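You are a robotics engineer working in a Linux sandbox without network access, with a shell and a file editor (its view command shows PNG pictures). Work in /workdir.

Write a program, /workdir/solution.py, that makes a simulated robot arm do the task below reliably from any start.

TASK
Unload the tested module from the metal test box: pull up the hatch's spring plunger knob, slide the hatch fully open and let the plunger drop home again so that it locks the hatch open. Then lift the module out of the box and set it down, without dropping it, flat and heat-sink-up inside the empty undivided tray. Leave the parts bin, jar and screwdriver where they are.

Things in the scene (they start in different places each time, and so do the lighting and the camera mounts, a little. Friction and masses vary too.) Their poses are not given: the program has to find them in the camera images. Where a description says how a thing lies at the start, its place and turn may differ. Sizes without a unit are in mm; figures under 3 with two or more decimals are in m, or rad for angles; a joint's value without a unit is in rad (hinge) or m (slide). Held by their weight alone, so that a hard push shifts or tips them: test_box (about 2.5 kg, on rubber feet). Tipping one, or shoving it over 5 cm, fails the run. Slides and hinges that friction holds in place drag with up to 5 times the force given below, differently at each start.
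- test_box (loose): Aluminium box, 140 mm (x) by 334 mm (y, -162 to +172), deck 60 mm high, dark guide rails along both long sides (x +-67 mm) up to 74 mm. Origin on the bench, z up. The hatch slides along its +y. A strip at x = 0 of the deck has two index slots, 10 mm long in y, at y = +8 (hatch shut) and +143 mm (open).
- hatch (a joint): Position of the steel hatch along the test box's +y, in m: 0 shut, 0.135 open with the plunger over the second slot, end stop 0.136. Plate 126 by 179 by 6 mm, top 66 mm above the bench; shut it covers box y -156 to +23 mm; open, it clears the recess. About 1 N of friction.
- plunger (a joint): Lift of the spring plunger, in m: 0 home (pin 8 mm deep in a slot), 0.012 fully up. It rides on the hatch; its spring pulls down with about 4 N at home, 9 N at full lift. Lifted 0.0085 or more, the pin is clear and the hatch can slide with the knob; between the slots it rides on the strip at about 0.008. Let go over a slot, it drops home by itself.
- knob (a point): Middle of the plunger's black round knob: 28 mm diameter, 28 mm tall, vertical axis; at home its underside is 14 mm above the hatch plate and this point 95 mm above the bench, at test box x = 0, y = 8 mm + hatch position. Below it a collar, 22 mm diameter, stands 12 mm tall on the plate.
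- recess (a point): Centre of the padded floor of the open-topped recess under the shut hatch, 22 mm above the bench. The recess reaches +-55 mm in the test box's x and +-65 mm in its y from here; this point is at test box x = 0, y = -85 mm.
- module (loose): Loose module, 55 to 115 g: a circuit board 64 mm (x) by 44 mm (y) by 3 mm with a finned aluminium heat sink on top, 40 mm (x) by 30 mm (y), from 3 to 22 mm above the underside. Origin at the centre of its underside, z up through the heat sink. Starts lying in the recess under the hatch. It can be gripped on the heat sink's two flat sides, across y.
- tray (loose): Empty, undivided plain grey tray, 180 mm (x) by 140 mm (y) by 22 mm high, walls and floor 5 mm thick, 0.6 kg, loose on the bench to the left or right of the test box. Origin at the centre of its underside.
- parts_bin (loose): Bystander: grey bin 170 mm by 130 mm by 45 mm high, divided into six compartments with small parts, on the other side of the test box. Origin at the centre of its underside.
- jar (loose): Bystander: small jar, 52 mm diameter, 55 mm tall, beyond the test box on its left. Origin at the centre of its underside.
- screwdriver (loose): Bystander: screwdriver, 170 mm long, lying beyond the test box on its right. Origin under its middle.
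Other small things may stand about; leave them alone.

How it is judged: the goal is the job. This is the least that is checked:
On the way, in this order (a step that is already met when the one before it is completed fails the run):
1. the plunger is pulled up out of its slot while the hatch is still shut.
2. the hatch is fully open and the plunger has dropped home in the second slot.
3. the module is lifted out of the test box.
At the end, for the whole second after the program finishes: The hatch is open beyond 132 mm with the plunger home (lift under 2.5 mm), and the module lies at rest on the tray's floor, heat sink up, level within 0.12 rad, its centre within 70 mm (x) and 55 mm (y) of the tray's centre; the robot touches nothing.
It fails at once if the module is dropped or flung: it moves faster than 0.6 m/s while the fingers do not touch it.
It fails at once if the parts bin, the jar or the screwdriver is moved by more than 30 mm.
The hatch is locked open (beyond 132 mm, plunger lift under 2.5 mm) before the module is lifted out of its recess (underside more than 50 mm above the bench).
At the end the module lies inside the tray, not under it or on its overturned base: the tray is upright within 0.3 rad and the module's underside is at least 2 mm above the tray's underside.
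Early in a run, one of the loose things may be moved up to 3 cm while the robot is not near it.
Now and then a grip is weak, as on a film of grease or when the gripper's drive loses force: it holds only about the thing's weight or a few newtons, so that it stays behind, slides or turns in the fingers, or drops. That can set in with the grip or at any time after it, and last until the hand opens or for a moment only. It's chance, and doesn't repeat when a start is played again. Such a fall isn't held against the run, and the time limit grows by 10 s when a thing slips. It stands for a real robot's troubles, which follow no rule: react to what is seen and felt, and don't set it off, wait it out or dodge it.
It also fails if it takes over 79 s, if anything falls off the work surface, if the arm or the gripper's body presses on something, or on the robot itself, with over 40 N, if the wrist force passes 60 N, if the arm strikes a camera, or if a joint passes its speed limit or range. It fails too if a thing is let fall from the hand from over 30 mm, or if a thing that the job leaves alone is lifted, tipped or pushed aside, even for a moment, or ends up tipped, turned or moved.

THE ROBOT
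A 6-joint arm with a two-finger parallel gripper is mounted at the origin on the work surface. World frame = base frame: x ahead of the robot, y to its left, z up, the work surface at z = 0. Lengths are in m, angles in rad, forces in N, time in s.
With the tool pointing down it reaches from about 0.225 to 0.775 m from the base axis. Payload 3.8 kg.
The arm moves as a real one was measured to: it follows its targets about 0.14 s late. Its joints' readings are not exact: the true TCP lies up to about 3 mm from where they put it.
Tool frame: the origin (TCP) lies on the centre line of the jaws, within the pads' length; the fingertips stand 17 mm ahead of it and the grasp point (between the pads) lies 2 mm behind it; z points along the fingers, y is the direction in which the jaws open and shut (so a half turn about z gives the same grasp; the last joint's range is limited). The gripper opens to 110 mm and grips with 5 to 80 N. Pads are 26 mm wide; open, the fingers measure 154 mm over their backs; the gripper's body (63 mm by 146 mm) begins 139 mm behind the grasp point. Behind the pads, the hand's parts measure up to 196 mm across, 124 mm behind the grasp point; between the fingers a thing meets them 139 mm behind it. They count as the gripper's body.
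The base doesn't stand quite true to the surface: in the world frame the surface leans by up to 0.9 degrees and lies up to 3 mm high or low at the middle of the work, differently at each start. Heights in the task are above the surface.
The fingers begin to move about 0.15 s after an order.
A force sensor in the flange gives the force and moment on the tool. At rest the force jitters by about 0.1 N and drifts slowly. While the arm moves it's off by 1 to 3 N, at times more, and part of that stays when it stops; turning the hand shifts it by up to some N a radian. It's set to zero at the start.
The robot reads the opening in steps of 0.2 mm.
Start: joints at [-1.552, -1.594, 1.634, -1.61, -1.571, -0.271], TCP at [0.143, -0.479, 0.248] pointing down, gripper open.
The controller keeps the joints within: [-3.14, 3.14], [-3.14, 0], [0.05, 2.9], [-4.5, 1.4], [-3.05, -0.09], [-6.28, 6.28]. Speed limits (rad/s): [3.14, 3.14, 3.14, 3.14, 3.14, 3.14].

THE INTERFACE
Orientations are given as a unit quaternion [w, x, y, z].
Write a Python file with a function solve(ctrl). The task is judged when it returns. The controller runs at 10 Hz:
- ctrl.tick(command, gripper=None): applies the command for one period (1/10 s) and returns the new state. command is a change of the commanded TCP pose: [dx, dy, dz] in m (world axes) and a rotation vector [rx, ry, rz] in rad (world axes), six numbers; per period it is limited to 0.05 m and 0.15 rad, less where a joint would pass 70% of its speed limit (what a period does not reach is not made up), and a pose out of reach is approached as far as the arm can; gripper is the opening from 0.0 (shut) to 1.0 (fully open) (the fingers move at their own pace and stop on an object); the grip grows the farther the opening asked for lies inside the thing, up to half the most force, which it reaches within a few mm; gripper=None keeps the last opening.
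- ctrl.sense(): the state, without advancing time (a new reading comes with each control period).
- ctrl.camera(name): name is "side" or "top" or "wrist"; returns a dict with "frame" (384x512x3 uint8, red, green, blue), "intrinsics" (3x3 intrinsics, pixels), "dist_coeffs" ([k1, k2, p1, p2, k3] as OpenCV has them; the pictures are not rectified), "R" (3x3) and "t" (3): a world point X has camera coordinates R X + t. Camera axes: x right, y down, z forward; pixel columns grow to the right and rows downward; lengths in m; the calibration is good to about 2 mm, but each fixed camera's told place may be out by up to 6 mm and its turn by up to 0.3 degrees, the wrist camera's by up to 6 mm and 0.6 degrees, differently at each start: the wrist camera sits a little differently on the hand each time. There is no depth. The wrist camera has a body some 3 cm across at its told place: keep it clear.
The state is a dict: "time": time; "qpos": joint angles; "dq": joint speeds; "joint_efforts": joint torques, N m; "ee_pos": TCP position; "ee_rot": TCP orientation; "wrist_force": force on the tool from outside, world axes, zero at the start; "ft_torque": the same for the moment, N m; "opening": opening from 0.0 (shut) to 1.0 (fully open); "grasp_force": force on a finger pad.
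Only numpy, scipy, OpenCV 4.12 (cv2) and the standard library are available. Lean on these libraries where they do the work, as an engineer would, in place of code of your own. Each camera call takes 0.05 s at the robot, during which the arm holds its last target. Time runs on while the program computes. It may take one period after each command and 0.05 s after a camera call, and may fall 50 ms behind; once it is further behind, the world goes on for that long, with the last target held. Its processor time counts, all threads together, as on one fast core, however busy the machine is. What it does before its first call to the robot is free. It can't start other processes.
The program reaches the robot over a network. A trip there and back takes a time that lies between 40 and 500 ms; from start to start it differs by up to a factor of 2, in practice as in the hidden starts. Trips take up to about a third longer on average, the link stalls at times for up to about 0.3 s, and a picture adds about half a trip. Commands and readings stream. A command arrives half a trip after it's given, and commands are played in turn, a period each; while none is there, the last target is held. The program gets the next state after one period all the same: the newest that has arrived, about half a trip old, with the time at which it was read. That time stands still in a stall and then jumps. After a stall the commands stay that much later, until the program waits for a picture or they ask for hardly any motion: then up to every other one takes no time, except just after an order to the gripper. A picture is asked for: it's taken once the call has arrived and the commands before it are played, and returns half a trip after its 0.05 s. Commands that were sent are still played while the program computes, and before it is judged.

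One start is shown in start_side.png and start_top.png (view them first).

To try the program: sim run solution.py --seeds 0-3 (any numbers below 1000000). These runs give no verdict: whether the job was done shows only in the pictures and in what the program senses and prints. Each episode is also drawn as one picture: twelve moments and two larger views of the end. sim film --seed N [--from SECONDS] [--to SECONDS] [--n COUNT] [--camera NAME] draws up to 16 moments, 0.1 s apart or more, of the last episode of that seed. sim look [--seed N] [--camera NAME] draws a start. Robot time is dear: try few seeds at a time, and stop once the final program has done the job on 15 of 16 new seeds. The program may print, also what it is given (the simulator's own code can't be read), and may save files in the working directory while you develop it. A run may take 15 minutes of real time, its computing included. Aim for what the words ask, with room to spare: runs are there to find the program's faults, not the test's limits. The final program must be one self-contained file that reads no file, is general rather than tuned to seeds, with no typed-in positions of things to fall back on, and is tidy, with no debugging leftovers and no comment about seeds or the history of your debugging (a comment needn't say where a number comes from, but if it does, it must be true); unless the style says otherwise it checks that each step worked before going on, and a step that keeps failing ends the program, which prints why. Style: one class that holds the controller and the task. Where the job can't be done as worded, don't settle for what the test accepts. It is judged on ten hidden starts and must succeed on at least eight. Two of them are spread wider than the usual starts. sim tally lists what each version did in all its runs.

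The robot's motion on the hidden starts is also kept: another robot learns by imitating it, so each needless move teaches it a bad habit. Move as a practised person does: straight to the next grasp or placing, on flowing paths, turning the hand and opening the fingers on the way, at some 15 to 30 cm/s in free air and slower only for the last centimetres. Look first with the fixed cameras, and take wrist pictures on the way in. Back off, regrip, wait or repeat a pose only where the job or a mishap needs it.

View /workdir/start_side.png

View /workdir/start_top.png

```bash
cd /workdir; ls -la; sim --help; sim run --help; sim look --help; sim film --help; nproc; python3 -c "import cv2,scipy;print(cv2.__version__,scipy.__version__)"
```

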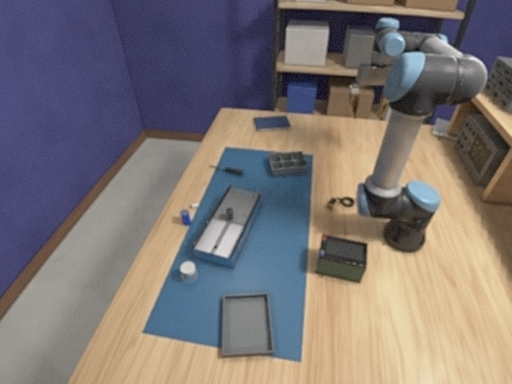

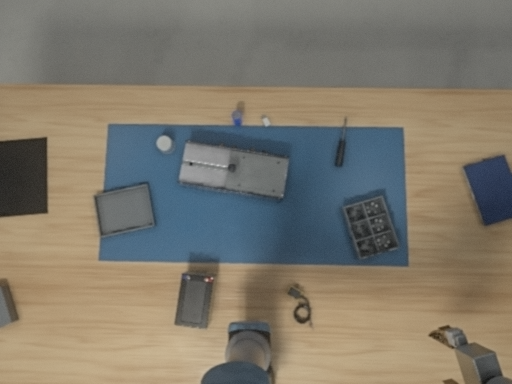

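```text
total 520
drwxr-xr-x  3 agent agent   4096 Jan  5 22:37 .
drwxr-xr-x 23 root  root    4096 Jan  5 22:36 ..
drwxr-xr-x  2 agent agent   4096 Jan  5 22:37 pics
-rw-r--r--  1 agent agent 283357 Jan  1  1970 start_side.png
-rw-r--r--  1 agent agent 230657 Jan  1  1970 start_top.png
usage: sim [-h] {run,look,film,tally} ...

positional arguments:
  {run,look,film,tally}

options:
  -h, --help            show this help message and exit
usage: sim run [-h] [--seeds SEEDS] [--film] program

positional arguments:
  program

options:
  -h, --help     show this help message and exit
  --seeds SEEDS
  --film
usage: sim look [-h] [--seed SEED] [--camera CAMERA]

options:
  -h, --help       show this help message and exit
  --seed SEED
  --camera CAMERA
usage: sim film [-h] [--seed SEED] [--from START] [--to STOP] [--n N]
                [--camera CAMERA]

options:
  -h, --help       show this help message and exit
  --seed SEED
  --from START
  --to STOP
  --n N
  --camera CAMERA
4
4.12.0 1.16.1
```

```bash
cd /workdir; for s in 0 1 2 3 4 5 6 7 8 9 10 11; do sim look --seed $s --camera top; done; sim look --seed 0 --camera wrist; sim look --seed 1; ls pics; sim tally
```

```text
picture: /workdir/pics/look_1.png
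picture: /workdir/pics/look_2.png
picture: /workdir/pics/look_3.png
picture: /workdir/pics/look_4.png
picture: /workdir/pics/look_5.png
picture: /workdir/pics/look_6.png
picture: /workdir/pics/look_7.png
picture: /workdir/pics/look_8.png
picture: /workdir/pics/look_9.png
picture: /workdir/pics/look_10.png
picture: /workdir/pics/look_11.png
picture: /workdir/pics/look_12.png
picture: /workdir/pics/look_13.png
picture: /workdir/pics/look_14.png
look_1.png
look_10.png
look_11.png
look_12.png
look_13.png
look_14.png
look_2.png
look_3.png
look_4.png
look_5.png
look_6.png
look_7.png
look_8.png
look_9.png
no runs yet
```

```bash
cd /workdir; python3 -c "
import cv2,numpy as np
I=[cv2.imread(f'pics/look_{i}.png') for i in range(1,15)]
print([i.shape for i in I])
I=[cv2.resize(i,(512,384),interpolation=cv2.INTER_AREA) for i in I]
cv2.imwrite('m.png',np.vstack([np.hstack(I[k:k+3]) for k in (0,3,6,9)]))"
```

View /workdir/m.png

View /workdir/pics/look_13.png

```text
[(384, 512, 3), (384, 512, 3), (384, 512, 3), (384, 512, 3), (384, 512, 3), (384, 512, 3), (384, 512, 3), (384, 512, 3), (384, 512, 3), (384, 512, 3), (384, 512, 3), (384, 512, 3), (384, 512, 3), (384, 512, 3)]
```

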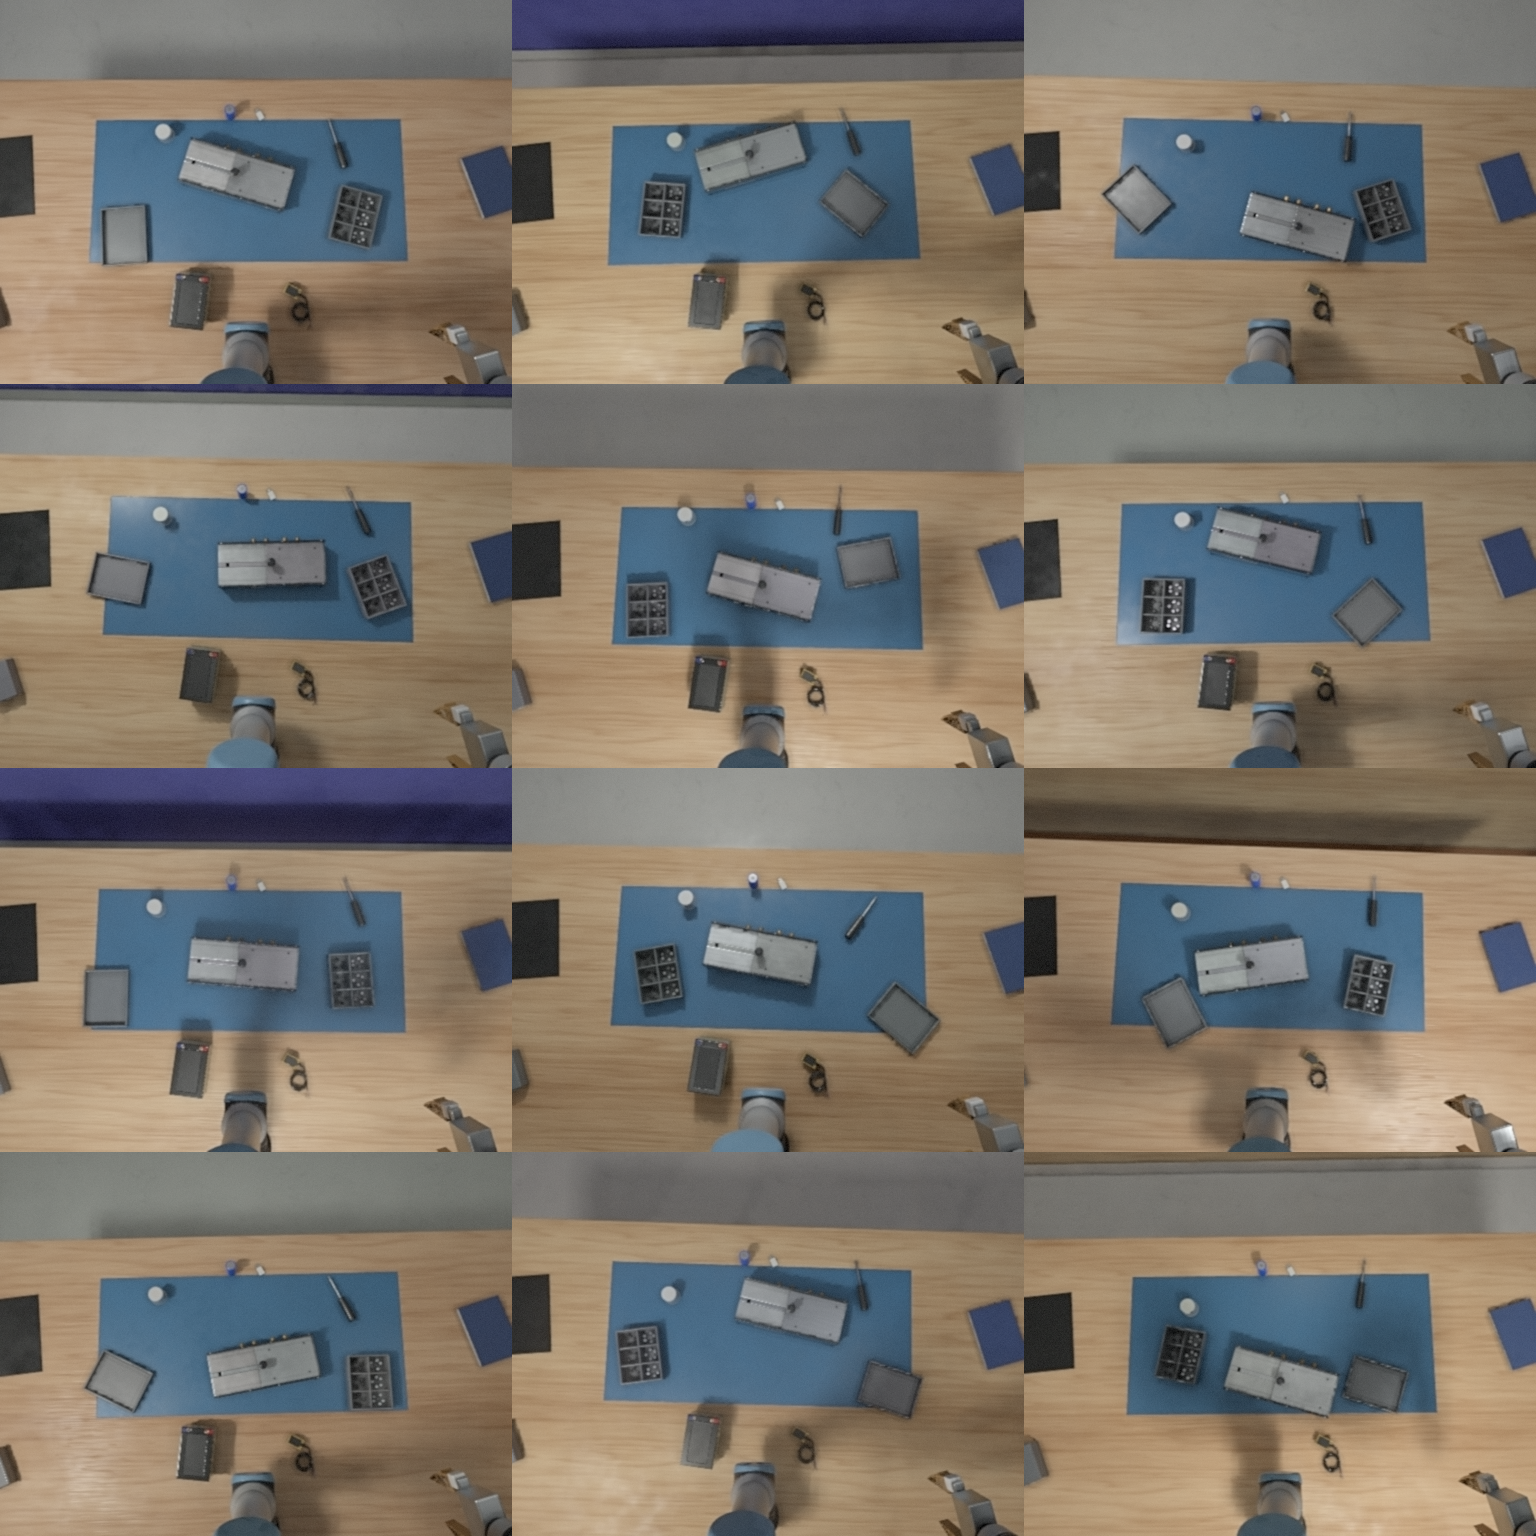

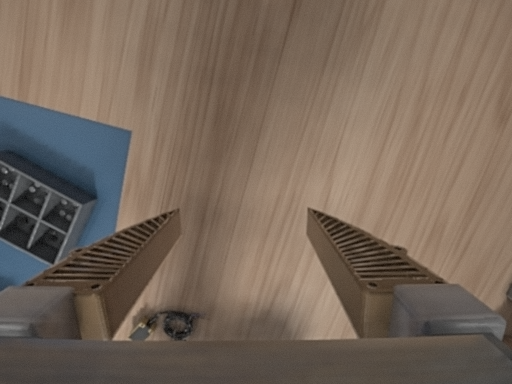

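```bash
cd /workdir; mkdir -p d; cat > probe.py <<'E'
import numpy as np, pickle, os, time
from scipy.spatial.transform import Rotation as Ro
def solve(ctrl):
    np.set_printoptions(precision=4,suppress=True)
    s=ctrl.sense(); print(s)
    D={}
    for n in ("top","side","wrist"):
        c=ctrl.camera(n); D[n]=c
        print(n,list(c.keys()),c['intrinsics'],c['dist_coeffs'],c['R'],-np.array(c['R']).T@c['t'],ctrl.sense()['time'])
    q=s['ee_rot'];R=Ro.from_quat([*q[1:],q[0]]).as_matrix();print(R)
    print(R.T@(-c['R'].T@c['t']-s['ee_pos']), R.T@c['R'].T)
    pickle.dump(D,open('d/p%d.pkl'%len(os.listdir('d')),'wb'))
E
sim run probe.py --seeds 0; ls d pics
```

```text
seed 0: ran (1.92 s)
  peaks (forces smoothed over 0.04 s; joint_speed as a share of its limit): {'wrist_N': 0.04, 'joint_speed': 0.0}
  printed:
    {'time': 0.0, 'qpos': array([-1.5523, -1.5943,  1.6338, -1.6103, -1.5708, -0.2713]), 'dq': array([ 0.0006, -0.0006, -0.0024, -0.0006, -0.0018,  0.0001]), 'joint_efforts': array([ -0.1245, -23.0365, -24.5886,  -2.8315,   0.0125,   0.0016]), 'ee_pos': array([ 0.1429, -0.4791,  0.2481]), 'ee_rot': array([-0.    ,  0.5976,  0.8018, -0.    ]), 'wrist_force': array([0., 0., 0.]), 'ft_torque': array([-0.    , -0.0004,  0.0002]), 'grasp_force': 0.0, 'opening': 1.0003981900452488}
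    top ['frame', 'intrinsics', 'dist_coeffs', 'R', 't'] [[380.8809   0.     255.0314]
     [  0.     380.8809 187.3371]
     [  0.       0.       1.    ]] [0.0021 0.     0.     0.     0.    ] [[-0.0073 -1.     -0.0064]
     [-0.9926  0.0081 -0.1209]
     [ 0.121   0.0054 -0.9926]] [ 0.4409 -0.0271  1.2188] 0.15
    side ['frame', 'intrinsics', 'dist_coeffs', 'R', 't'] [[300.4581   0.     255.4935]
     [  0.     300.4581 196.1597]
     [  0.       0.       1.    ]] [-0.0695  0.      0.      0.      0.    ] [[-0.98   -0.1983  0.0142]
     [-0.1438  0.6579 -0.7393]
     [ 0.1372 -0.7265 -0.6733]] [0.4227 0.8116 0.8532] 0.3667
    wrist ['frame', 'intrinsics', 'dist_coeffs', 'R', 't'] [[265.3049   0.     254.9297]
     [  0.     265.3049 190.3337]
     [  0.       0.       1.    ]] [-0.0326  0.      0.      0.      0.    ] [[-0.9584 -0.2856 -0.0004]
     [-0.2782  0.9332  0.2277]
     [-0.0646  0.2183 -0.9737]] [ 0.153  -0.5525  0.4518] 0.575
    [[-0.2858  0.9583 -0.    ]
     [ 0.9583  0.2858 -0.    ]
     [-0.     -0.     -1.    ]]
    [-0.0732 -0.0113 -0.2037] [[ 0.0002  0.9737  0.2277]
     [-1.      0.0001  0.0004]
     [ 0.0004 -0.2277  0.9737]]
1 run
d:
p0.pkl

pics:
look_1.png
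look_10.png
look_11.png
look_12.png
look_13.png
look_14.png
look_2.png
look_3.png
look_4.png
look_5.png
look_6.png
look_7.png
look_8.png
look_9.png
```

```bash
cd /workdir; for s in $(seq 12 47); do sim look --seed $s --camera top >/dev/null; done; ls pics | wc -l
cat > base.py <<'E'
import cv2
import numpy as np
from scipy.optimize import least_squares
from scipy.spatial.transform import Rotation
cv2.setNumThreads(1)

def rot_z(a):
    return Rotation.from_rotvec([0, 0, a]).as_matrix()

class View:
    def __init__(self, shot):
        self.rgb = shot["frame"].astype(np.float32)
        self.K = np.array(shot["intrinsics"], float)
        self.dist = np.array(shot["dist_coeffs"], float)
        self.R = np.array(shot["R"], float)
        self.centre = -self.R.T @ np.array(shot["t"], float)
    def project(self, pts):
        c = (np.asarray(pts, float) - self.centre) @ self.R.T
        return cv2.projectPoints(c.reshape(-1,3), np.zeros(3), np.zeros(3), self.K, self.dist)[0].reshape(-1,2)
    def plan(self, origin, yaw, size, step):
        """top-down; pixel (col,row) = origin + Rz(yaw) @ ((col-c0)*step,(row-r0)*step)"""
        w,h=[2*int(s/step/2)+1 for s in size]
        A=rot_z(yaw)
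        corner=np.asarray(origin)-A@[(w//2)*step,(h//2)*step,0]
        H=self.R@np.column_stack([A[:,0]*step,A[:,1]*step,corner-self.centre])
        mx,my=cv2.initUndistortRectifyMap(self.K,self.dist,np.linalg.inv(H),np.eye(3),(w,h),cv2.CV_32FC1)
        return cv2.remap(self.rgb,mx,my,cv2.INTER_LINEAR)

def rect_kernel(size, yaw, step, n):
    g=(np.arange(n)-n//2)*step
    x,y=np.meshgrid(g,g)
    u,v=x*np.cos(yaw)+y*np.sin(yaw),-x*np.sin(yaw)+y*np.cos(yaw)
    return np.clip(np.minimum(size[0]/2-abs(u),size[1]/2-abs(v))/step+.5,0,1).astype(np.float32)

def find_rect(view,size,z,texture):
    step=.005; origin=np.array([.5,0,z])
    im=view.plan(origin,0,(.8,1.5),step)
    tot=im.sum(2)+1
    grey=np.exp(-((im[...,0]-im[...,2])/tot/.08)**2)*(tot>30)
    L=np.log(tot+30)
    rough=np.hypot(cv2.Sobel(L,-1,1,0),cv2.Sobel(L,-1,0,1))/8
    n=2*int((np.hypot(*size)/2+.03)/step)+1
    best=(-9,)
    for yaw in np.radians(np.arange(-90,90,3)):
        a=rect_kernel(size,yaw,step,n); b=rect_kernel(np.add(size,.04),yaw,step,n)-a
        s=cv2.filter2D(grey.astype(np.float32),-1,a/a.sum()-b/b.sum())
        if texture:
            c=rect_kernel(np.subtract(size,.05),yaw,step,n)
            s-=texture*cv2.filter2D(rough,-1,c/c.sum())
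        _,m,_,loc=cv2.minMaxLoc(s)
        if m>best[0]: best=(m,origin+[(loc[0]-im.shape[1]//2)*step,(loc[1]-im.shape[0]//2)*step,0],yaw)
    return best
E
cat > t1.py <<'E'
from base import *
import pickle,time
D=pickle.load(open('d/p0.pkl','rb'))['top']
out=[]
for i in list(range(1,13))+list(range(15,51)):
    im=cv2.imread(f'pics/look_{i}.png'); D['frame']=im[...,::-1]; v=View(D)
    t=time.time(); r=[]
    for size,z,tx in (((.14,.334),.06,0),((.18,.14),.02,5)):
        s,p,y=find_rect(v,size,z,tx); r.append((round(s,2),p[:2].round(3).tolist(),round(np.degrees(y))))
        c=p+np.array([[1,1,0],[1,-1,0],[-1,-1,0],[-1,1,0]])*[size[0]/2,size[1]/2,0]@rot_z(y).T
        cv2.polylines(im,[v.project(c).round().astype(np.int32)],True,(0,0,255))
    print(i,r,round(time.time()-t,2)); out.append(im[80:300,60:460])
cv2.imwrite('m.png',np.vstack([np.hstack(out[k:k+4]) for k in range(12,48,4)]))
E
python3 t1.py
```

View /workdir/m.png

```text
50
1 [(0.87, [0.625, 0.035], -18), (0.75, [0.44, 0.39], 3)] 0.52
2 [(0.83, [0.685, 0.03], 18), (0.76, [0.535, -0.295], 48)] 0.48
3 [(0.82, [0.465, -0.075], -15), (0.68, [0.555, 0.43], 45)] 0.51
4 [(0.87, [0.61, -0.07], 0), (0.74, [0.57, 0.415], 78)] 0.5
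5 [(0.87, [0.54, -0.01], -15), (0.77, [0.615, -0.34], -78)] 0.49
6 [(0.85, [0.68, 0.025], -12), (0.78, [0.455, -0.295], -48)] 0.52
7 [(0.84, [0.56, 0.015], -6), (0.64, [0.455, 0.45], 3)] 0.51
8 [(0.87, [0.59, 0.0], -12), (0.75, [0.39, -0.44], 48)] 0.5
9 [(0.86, [0.555, 0.065], 9), (0.75, [0.41, 0.31], 27)] 0.49
10 [(0.87, [0.505, -0.045], 12), (0.67, [0.46, 0.41], 63)] 0.52
11 [(0.83, [0.675, -0.095], -15), (0.71, [0.43, -0.4], 72)] 0.47
12 [(0.84, [0.46, -0.025], -15), (0.72, [0.445, -0.32], 72)] 0.5
15 [(0.85, [0.49, 0.1], -12), (0.68, [0.585, -0.405], 48)] 0.48
16 [(0.83, [0.625, 0.07], -9), (0.75, [0.55, -0.445], 87)] 0.47
17 [(0.83, [0.51, 0.1], 12), (0.77, [0.63, -0.28], -33)] 0.49
18 [(0.79, [0.675, -0.06], -15), (0.7, [0.405, -0.405], -54)] 0.48
19 [(0.87, [0.47, 0.03], -3), (0.63, [0.54, -0.445], -3)] 0.47
20 [(0.82, [0.7, -0.08], -6), (0.72, [0.53, -0.445], 54)] 0.47
21 [(0.84, [0.605, -0.03], -15), (0.73, [0.44, -0.315], 48)] 0.48
22 [(0.85, [0.6, 0.045], -15), (0.71, [0.405, -0.25], 9)] 0.49
23 [(0.83, [0.47, -0.075], 0), (0.72, [0.45, 0.37], 69)] 0.47
24 [(0.81, [0.515, 0.09], -12), (0.75, [0.445, 0.455], -87)] 0.47
25 [(0.83, [0.58, -0.015], 6), (0.74, [0.38, -0.32], -66)] 0.49
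26 [(0.87, [0.675, 0.08], -15), (0.81, [0.56, -0.265], 3)] 0.5
27 [(0.85, [0.55, 0.075], -3), (0.59, [0.55, -0.01], 87)] 0.49
28 [(0.8, [0.49, 0.02], -3), (0.72, [0.445, 0.345], 45)] 0.49
29 [(0.83, [0.525, -0.035], 6), (0.73, [0.405, -0.325], 54)] 0.49
30 [(0.85, [0.495, -0.04], -6), (0.73, [0.435, -0.44], -36)] 0.47
31 [(0.86, [0.495, -0.03], -18), (0.77, [0.59, -0.315], 63)] 0.47
32 [(0.82, [0.485, -0.05], -6), (0.76, [0.535, -0.495], 21)] 0.48
33 [(0.83, [0.5, -0.085], 6), (0.79, [0.505, 0.285], -60)] 0.47
34 [(0.88, [0.645, 0.065], -3), (0.73, [0.47, -0.44], -15)] 0.47
35 [(0.86, [0.525, -0.025], -6), (0.6, [0.52, -0.115], 84)] 0.47
36 [(0.86, [0.675, 0.06], -9), (0.74, [0.445, -0.355], 60)] 0.48
37 [(0.8, [0.56, 0.01], 3), (0.75, [0.505, 0.335], 63)] 0.48
38 [(0.79, [0.605, -0.095], 15), (0.77, [0.49, 0.235], 48)] 0.47
39 [(0.72, [0.46, 0.005], -3), (0.76, [0.435, -0.31], 9)] 0.47
40 [(0.85, [0.49, -0.045], 9), (0.64, [0.435, 0.325], -75)] 0.46
41 [(0.83, [0.545, 0.035], 3), (0.68, [0.42, -0.41], 12)] 0.45
42 [(0.85, [0.55, 0.03], -6), (0.7, [0.425, 0.405], 24)] 0.44
43 [(0.85, [0.53, -0.03], -15), (0.67, [0.465, 0.26], 27)] 0.44
44 [(0.8, [0.59, 0.065], 12), (0.65, [0.465, -0.385], -87)] 0.44
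45 [(0.83, [0.66, 0.065], 6), (0.73, [0.5, 0.335], -3)] 0.46
46 [(0.86, [0.555, -0.075], 12), (0.75, [0.395, 0.325], 36)] 0.46
47 [(0.87, [0.605, -0.07], 18), (0.75, [0.585, 0.335], -81)] 0.45
48 [(0.87, [0.655, -0.095], 12), (0.75, [0.47, -0.475], -3)] 0.43
49 [(0.86, [0.685, 0.005], 6), (0.77, [0.575, 0.44], 6)] 0.43
50 [(0.85, [0.66, 0.02], -12), (0.83, [0.505, -0.275], 15)] 0.44
```

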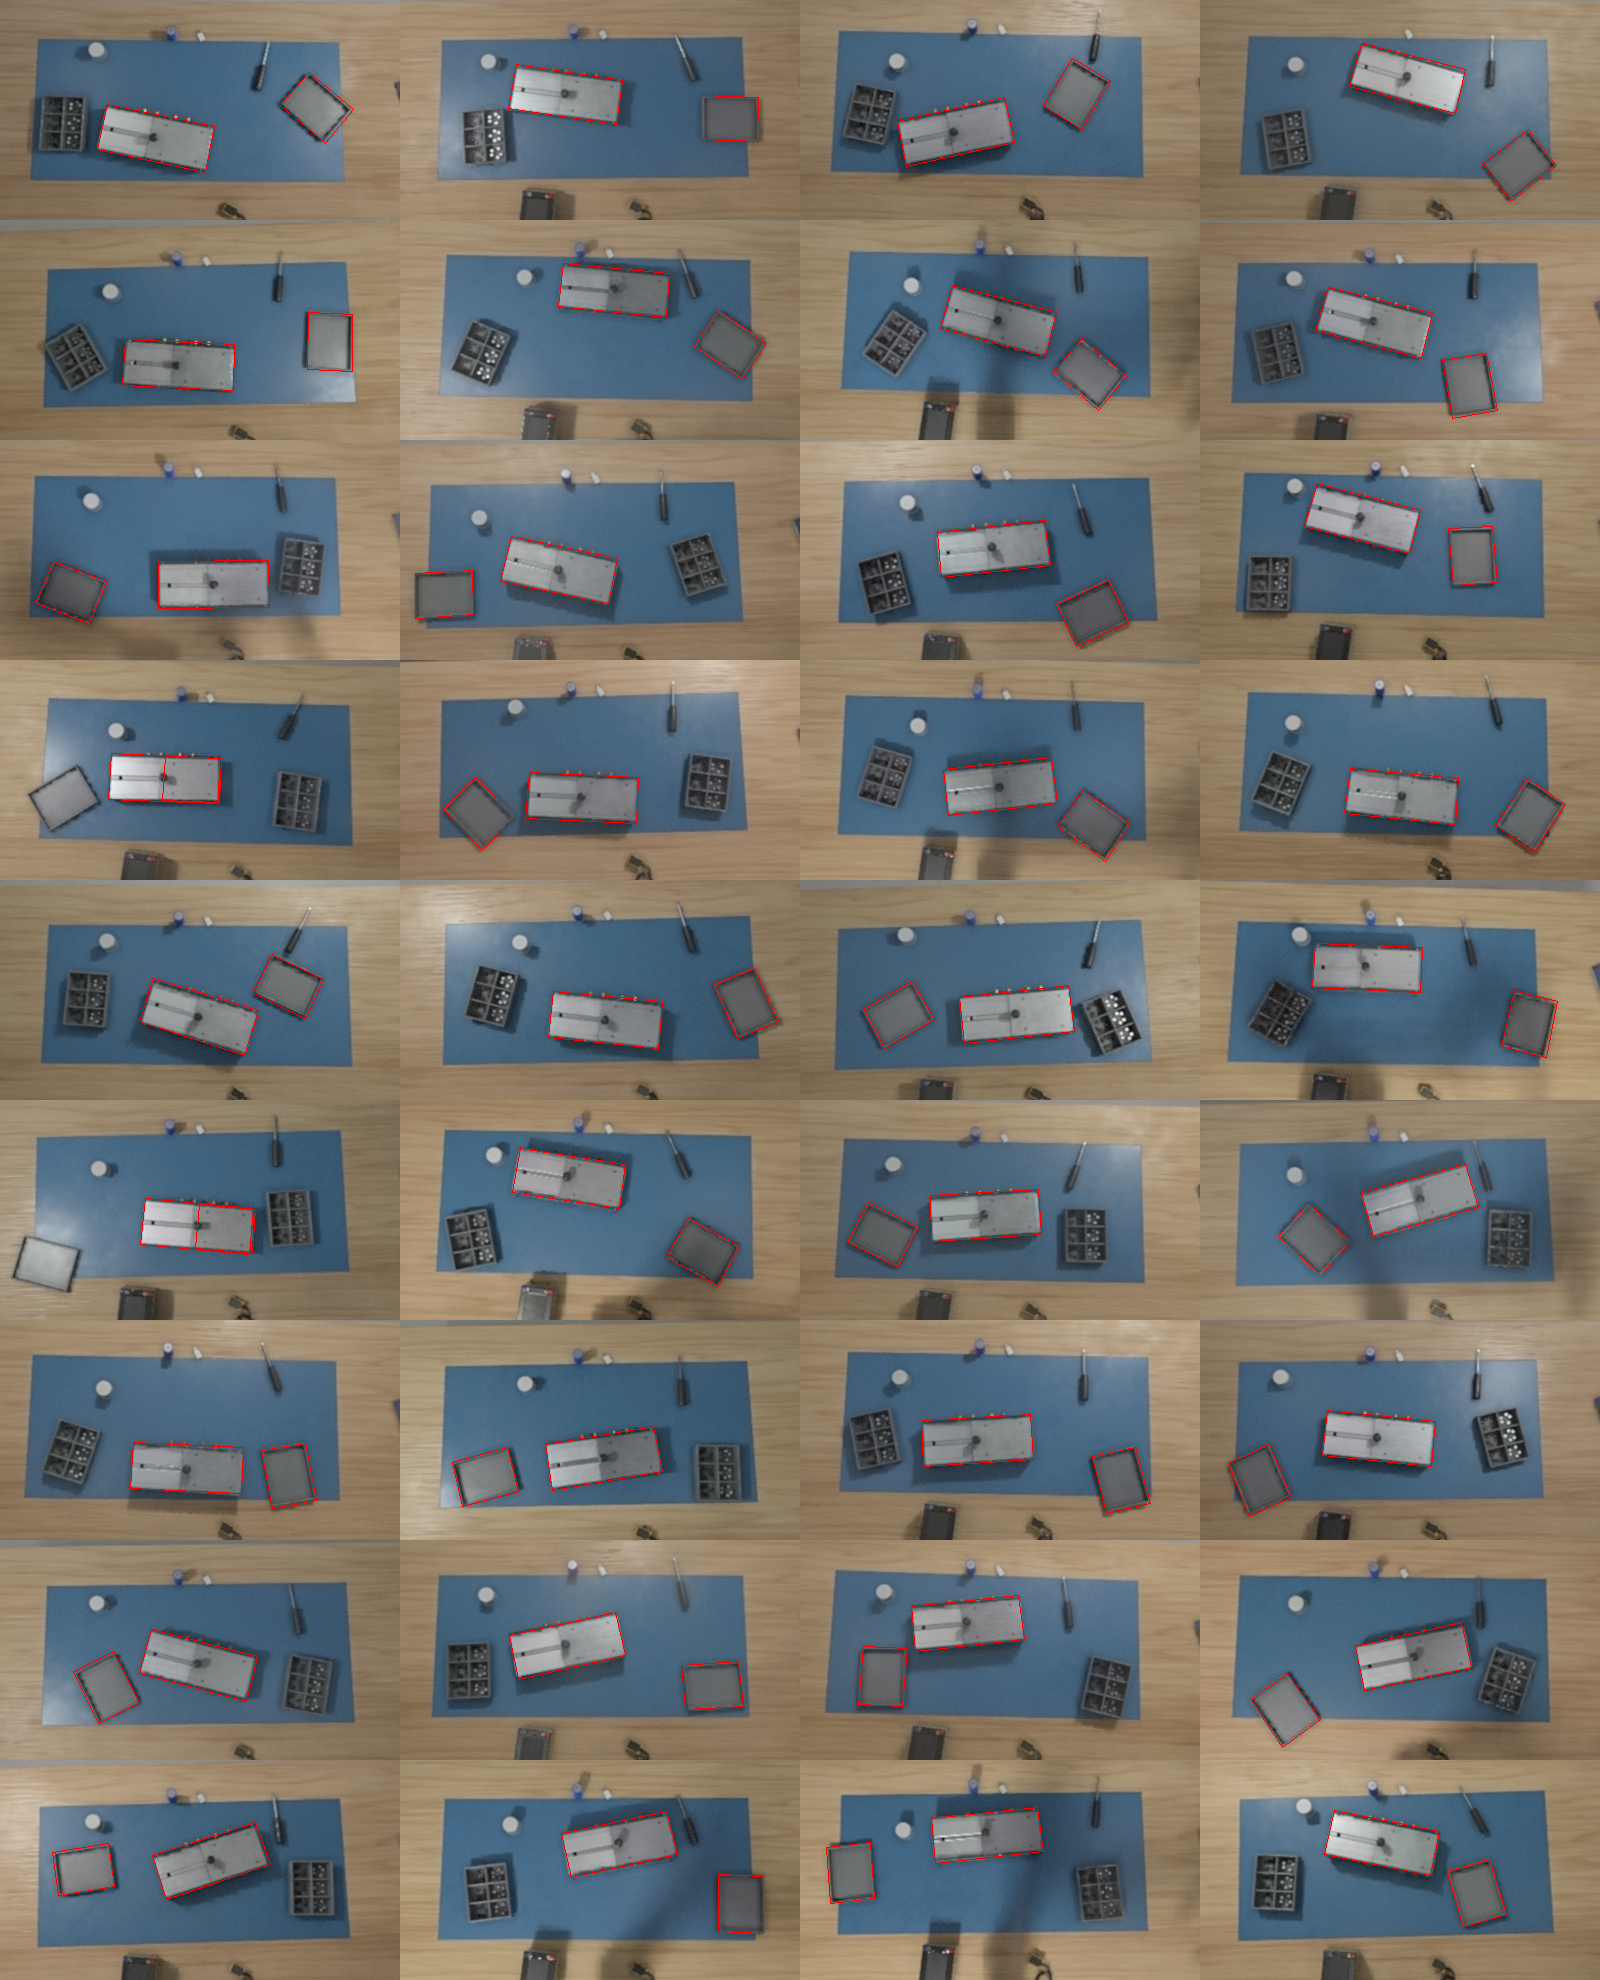

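```bash
cd /workdir; cat base.py > probe.py; cat >> probe.py <<'E'
import pickle,os
def solve(ctrl):
    np.set_printoptions(precision=4,suppress=True,linewidth=200)
    D=[]
    def shot(n):
        c=ctrl.camera(n); D.append((n,c,ctrl.sense())); return View(c)
    s=ctrl.sense(); pos=np.array(s['ee_pos']); q=s['ee_rot'];R=Rotation.from_quat([*q[1:],q[0]]).as_matrix()
    cur=np.array([*pos,np.arctan2(-R[0,1],R[1,1])])
    def go(t,g,T):
        t=np.array(t);a=cur.copy();n=int(T*10)
        for i in range(1,n+1):
            u=i/n;p=a+(t-a)*(3*u*u-2*u**3);d=p-cur;cur[:]=p
            s=ctrl.tick([*d[:3],0,0,d[3]],g)
    v=shot('top'); shot('side'); shot('wrist')
    _,b,y=find_rect(v,(.14,.334),.06,0);_,t,ty=find_rect(v,(.18,.14),.02,5)
    print(b,y,t,ty,ctrl.sense()['time'])
    go([b[0],b[1],.16,y],.55,3)
    for k in range(3):
        w=shot('wrist');s=ctrl.sense();print(s['time'],s['ee_pos'],cur,w.centre,s['opening'])
    go([t[0],t[1],.16,y],.27,2);go([t[0],t[1],.08,y],.27,1)
    for k in range(2):
        w=shot('wrist');s=ctrl.sense();print(s['time'],s['ee_pos'],cur,w.centre,s['opening'],s['wrist_force'])
    pickle.dump((D,b,y,t,ty),open('d/h%d.pkl'%len(os.listdir('d')),'wb'))
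E
for s in 0 1 2; do sim run probe.py --seeds $s; done; ls d; python3 -c "
import pickle,cv2,numpy as np
R=[]
for i in (1,2,3):
    D=pickle.load(open(f'd/h{i}.pkl','rb'))[0]
    R.append(np.hstack([D[k][1]['frame'] for k in (3,5,7)]))
cv2.imwrite('m.png',np.vstack(R)[...,::-1])
cv2.imwrite('m2.png',cv2.resize(D[5][1]['frame'][...,::-1],None,fx=3,fy=3,interpolation=cv2.INTER_CUBIC))"
```

View /workdir/m.png

View /workdir/m2.png

```text
seed 0: ran (9.39 s, 0.5 s of it while the program computed)
  peaks (forces smoothed over 0.04 s; joint_speed as a share of its limit): {'wrist_N': 0.84, 'joint_speed': 0.26}
  printed:
    [0.625 0.035 0.06 ] -0.3141592653589793 [0.44 0.39 0.02] 0.05235987755982989 1.0667
    4.2833 [0.624  0.034  0.1601] [ 0.625   0.035   0.16   -0.3142] [ 0.6875 -0.0024  0.3643] 0.5503710407239818
    4.475 [0.6249 0.035  0.16  ] [ 0.625   0.035   0.16   -0.3142] [0.6909 0.0014 0.3637] 0.5503710407239818
    4.6417 [0.625 0.035 0.16 ] [ 0.625   0.035   0.16   -0.3142] [0.6911 0.0016 0.3637] 0.5503710407239818
    7.8583 [0.4399 0.3899 0.0813] [ 0.44    0.39    0.08   -0.3142] [0.5062 0.3566 0.2884] 0.27062443438914024 [-6.0555 -1.8143  0.057 ]
    8.05 [0.44   0.39   0.0801] [ 0.44    0.39    0.08   -0.3142] [0.5061 0.3566 0.284 ] 0.27062443438914024 [-6.0858 -1.3866 -0.1258]
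seed 0 drawn, picture: /workdir/pics/film_2_0.png
1 run
seed 1: ran (9.59 s, 0.48 s of it while the program computed)
  peaks (forces smoothed over 0.04 s; joint_speed as a share of its limit): {'wrist_N': 0.79, 'joint_speed': 0.27}
  printed:
    [0.68  0.045 0.06 ] 0.2617993877991494 [ 0.525 -0.285  0.02 ] 0.8377580409572782 1.1
    4.325 [0.6788 0.0439 0.1601] [0.68   0.045  0.16   0.2618] [0.7497 0.0483 0.3644] 0.5503710407239818
    4.5583 [0.68  0.045 0.16 ] [0.68   0.045  0.16   0.2618] [0.7535 0.0529 0.3637] 0.5503710407239818
    4.7667 [0.68  0.045 0.16 ] [0.68   0.045  0.16   0.2618] [0.7536 0.0531 0.3637] 0.5503710407239818
    8.0167 [ 0.5249 -0.2849  0.081 ] [ 0.525  -0.285   0.08    0.2618] [ 0.5986 -0.2769  0.2884] 0.27062443438914024 [1.6851 6.675  0.5972]
    8.2333 [ 0.525 -0.285  0.08 ] [ 0.525  -0.285   0.08    0.2618] [ 0.5986 -0.2769  0.2839] 0.27062443438914024 [1.7118 7.0533 0.5459]
seed 1 drawn, picture: /workdir/pics/film_3_1.png
1 run
seed 2: ran (9.58 s, 0.5 s of it while the program computed)
  peaks (forces smoothed over 0.04 s; joint_speed as a share of its limit): {'wrist_N': 1.1, 'joint_speed': 0.24}
  printed:
    [ 0.465 -0.08   0.06 ] -0.2617993877991494 [0.545 0.435 0.02 ] 0.7853981633974483 1.0917
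    4.3167 [ 0.4643 -0.0808  0.1602] [ 0.465  -0.08    0.16   -0.2618] [ 0.5301 -0.1134  0.3644] 0.5503710407239818
    4.5417 [ 0.465 -0.08   0.16 ] [ 0.465  -0.08    0.16   -0.2618] [ 0.5327 -0.11    0.3637] 0.5503710407239818
    4.7417 [ 0.465 -0.08   0.16 ] [ 0.465  -0.08    0.16   -0.2618] [ 0.5328 -0.1099  0.3637] 0.5503710407239818
    8.0 [0.5449 0.4349 0.0811] [ 0.545   0.435   0.08   -0.2618] [0.6128 0.4051 0.2884] 0.27062443438914024 [0.3271 0.8621 0.1406]
    8.2333 [0.545 0.435 0.08 ] [ 0.545   0.435   0.08   -0.2618] [0.6128 0.4051 0.2839] 0.27062443438914024 [0.0138 1.4589 0.7373]
seed 2 drawn, picture: /workdir/pics/film_4_2.png
1 run
h1.pkl
h2.pkl
h3.pkl
p0.pkl
```

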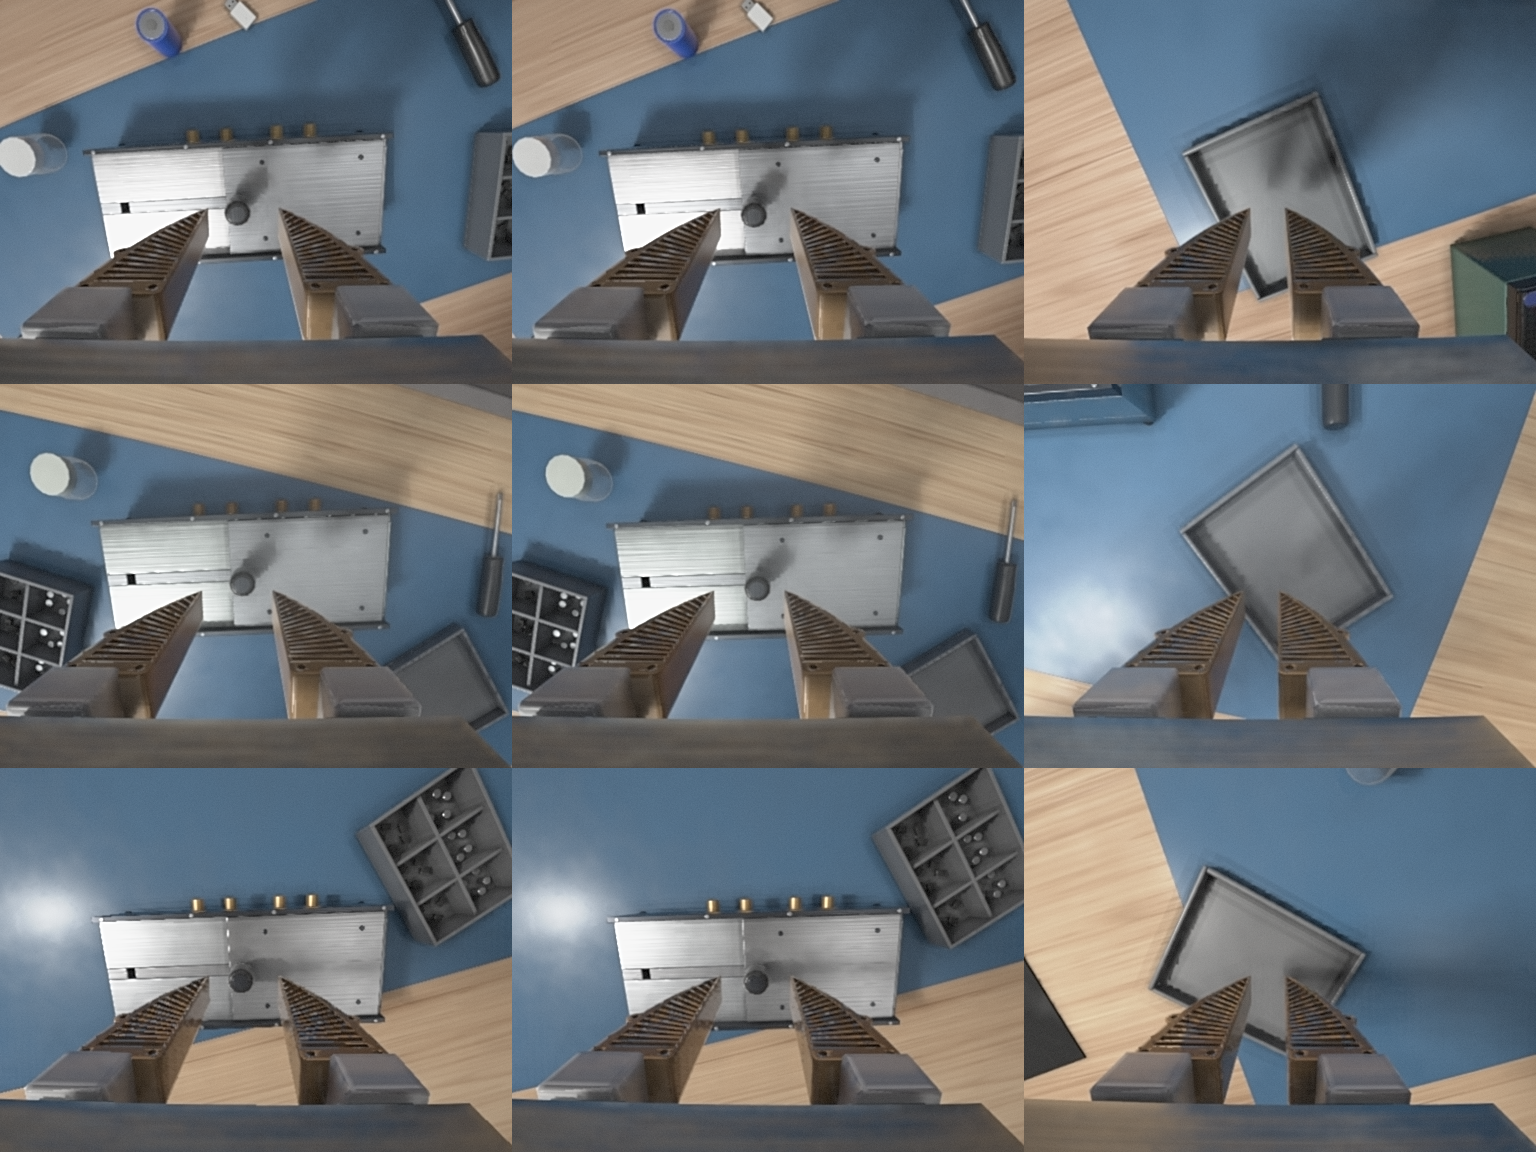

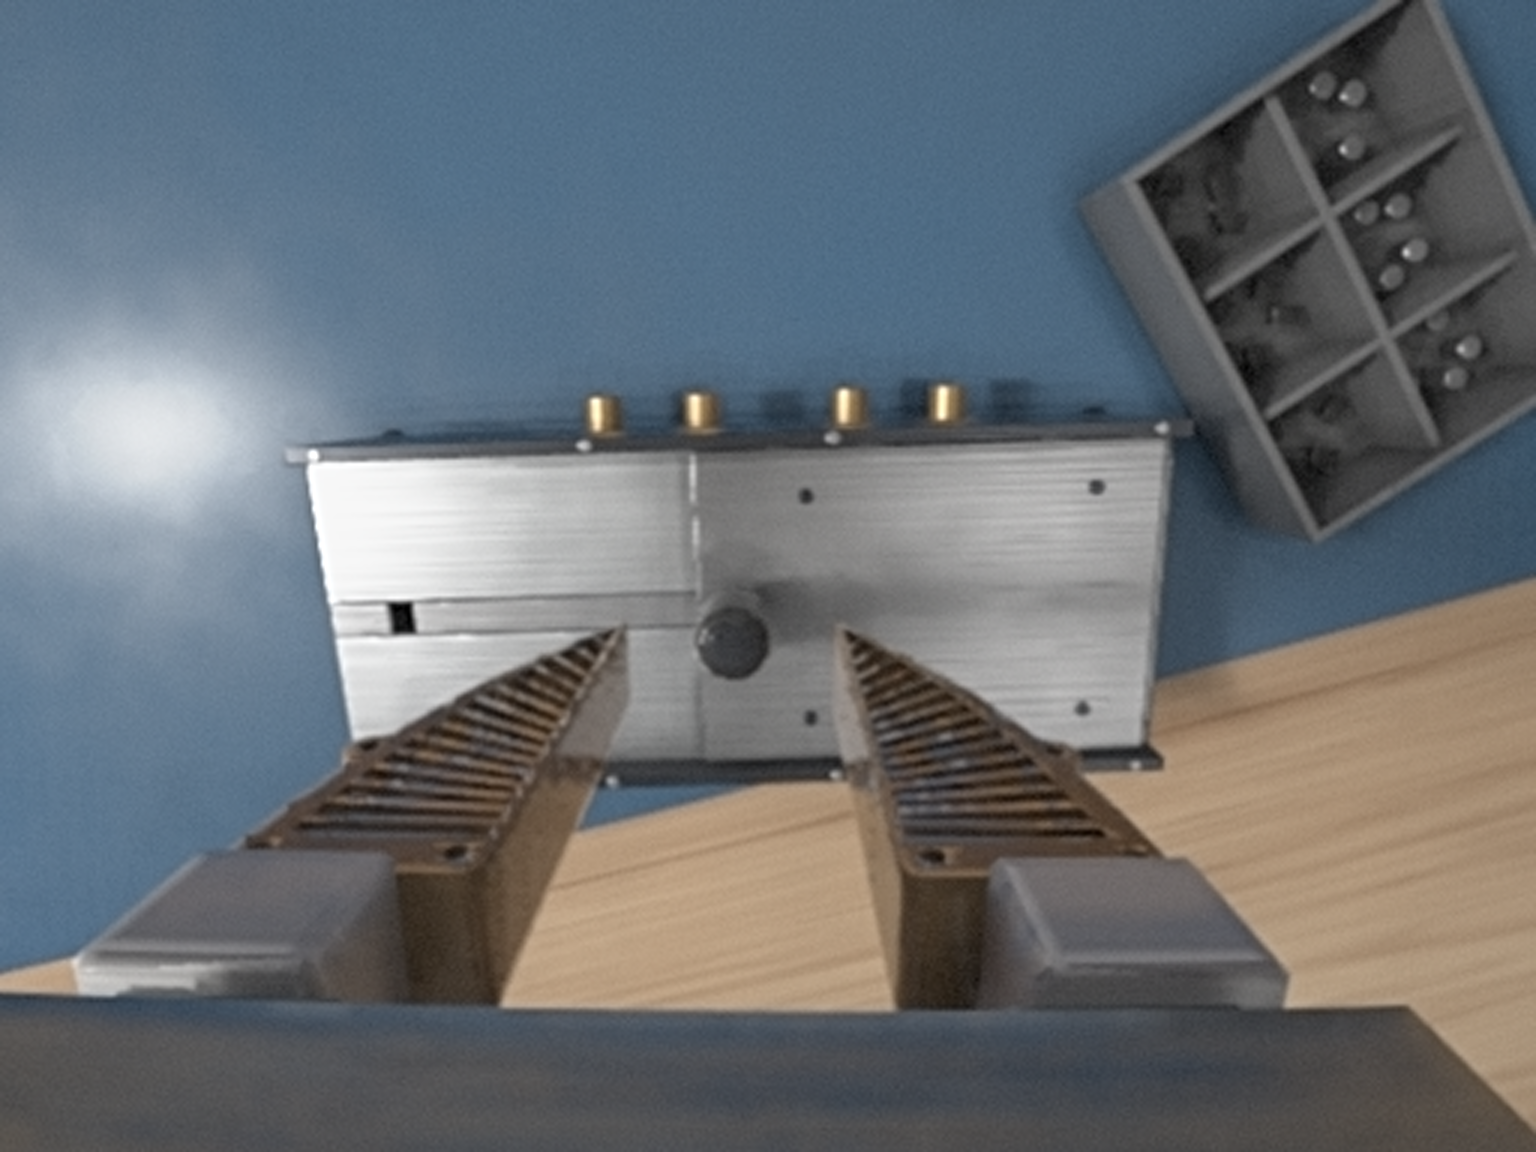

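```bash
cd /workdir; cat > t2.py <<'E'
from base import *
import pickle
rows=[]
for i in (1,2,3):
    D=pickle.load(open(f'd/h{i}.pkl','rb'))[0]
    r=[]
    for k in (2,5):
        n,c,s=D[k]; v=View(c); q=s['ee_rot'];R=Rotation.from_quat([*q[1:],q[0]]).as_matrix()
        print(v.K[0,0],v.K[:2,2],v.dist[0],R.T@(v.centre-s['ee_pos']),Rotation.from_matrix(R.T@v.R.T).as_rotvec())
        o=s['opening']*.055
        P=np.array([[x,y,z] for x in(-.013,0,.013) for y in (-o,o) for z in(.017,-.02,-.05)])
        uv=v.project(P@R.T+s['ee_pos'])
        im=cv2.resize(c['frame'][185:275,150:340,::-1],None,fx=5,fy=5,interpolation=cv2.INTER_CUBIC)
        for p in uv: cv2.circle(im,tuple(((p-[150,185]+.5)*5-.5).round().astype(int)),2,(0,0,255),-1)
        r.append(im)
    rows.append(np.hstack(r))
cv2.imwrite('m.png',np.vstack(rows))
E
python3 t2.py;  for s in $(seq 12 35); do sim look --seed $s --camera wrist | tail -1; done | sed -n '1p;$p'
```

View /workdir/m.png

```text
265.3049310667526 [254.92969998 190.33372221] -0.0325805110492414 [-0.0732177  -0.01128052 -0.20372378] [-0.18065547  0.17997776 -1.56311012]
265.3049310667526 [254.92969998 190.33372221] -0.0325805110492414 [-0.07321366 -0.011293   -0.20371964] [-0.1806604   0.17998174 -1.56308804]
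265.3049310667526 [254.92969998 190.33372221] -0.0325805110492414 [-0.07321803 -0.01127731 -0.20372412] [-0.18065546  0.17997775 -1.56311   ]
265.3049310667526 [254.92969998 190.33372221] -0.0325805110492414 [-0.07321055 -0.01128217 -0.20372029] [-0.1806664   0.17997845 -1.56308408]
265.3049310667526 [254.92969998 190.33372221] -0.0325805110492414 [-0.07321436 -0.01128959 -0.20373209] [-0.18065546  0.17997773 -1.56311016]
265.3049310667526 [254.92969998 190.33372221] -0.0325805110492414 [-0.07321338 -0.01129145 -0.2037361 ] [-0.18064931  0.17997402 -1.56310473]
picture: /workdir/pics/look_51.png
picture: /workdir/pics/look_74.png
```

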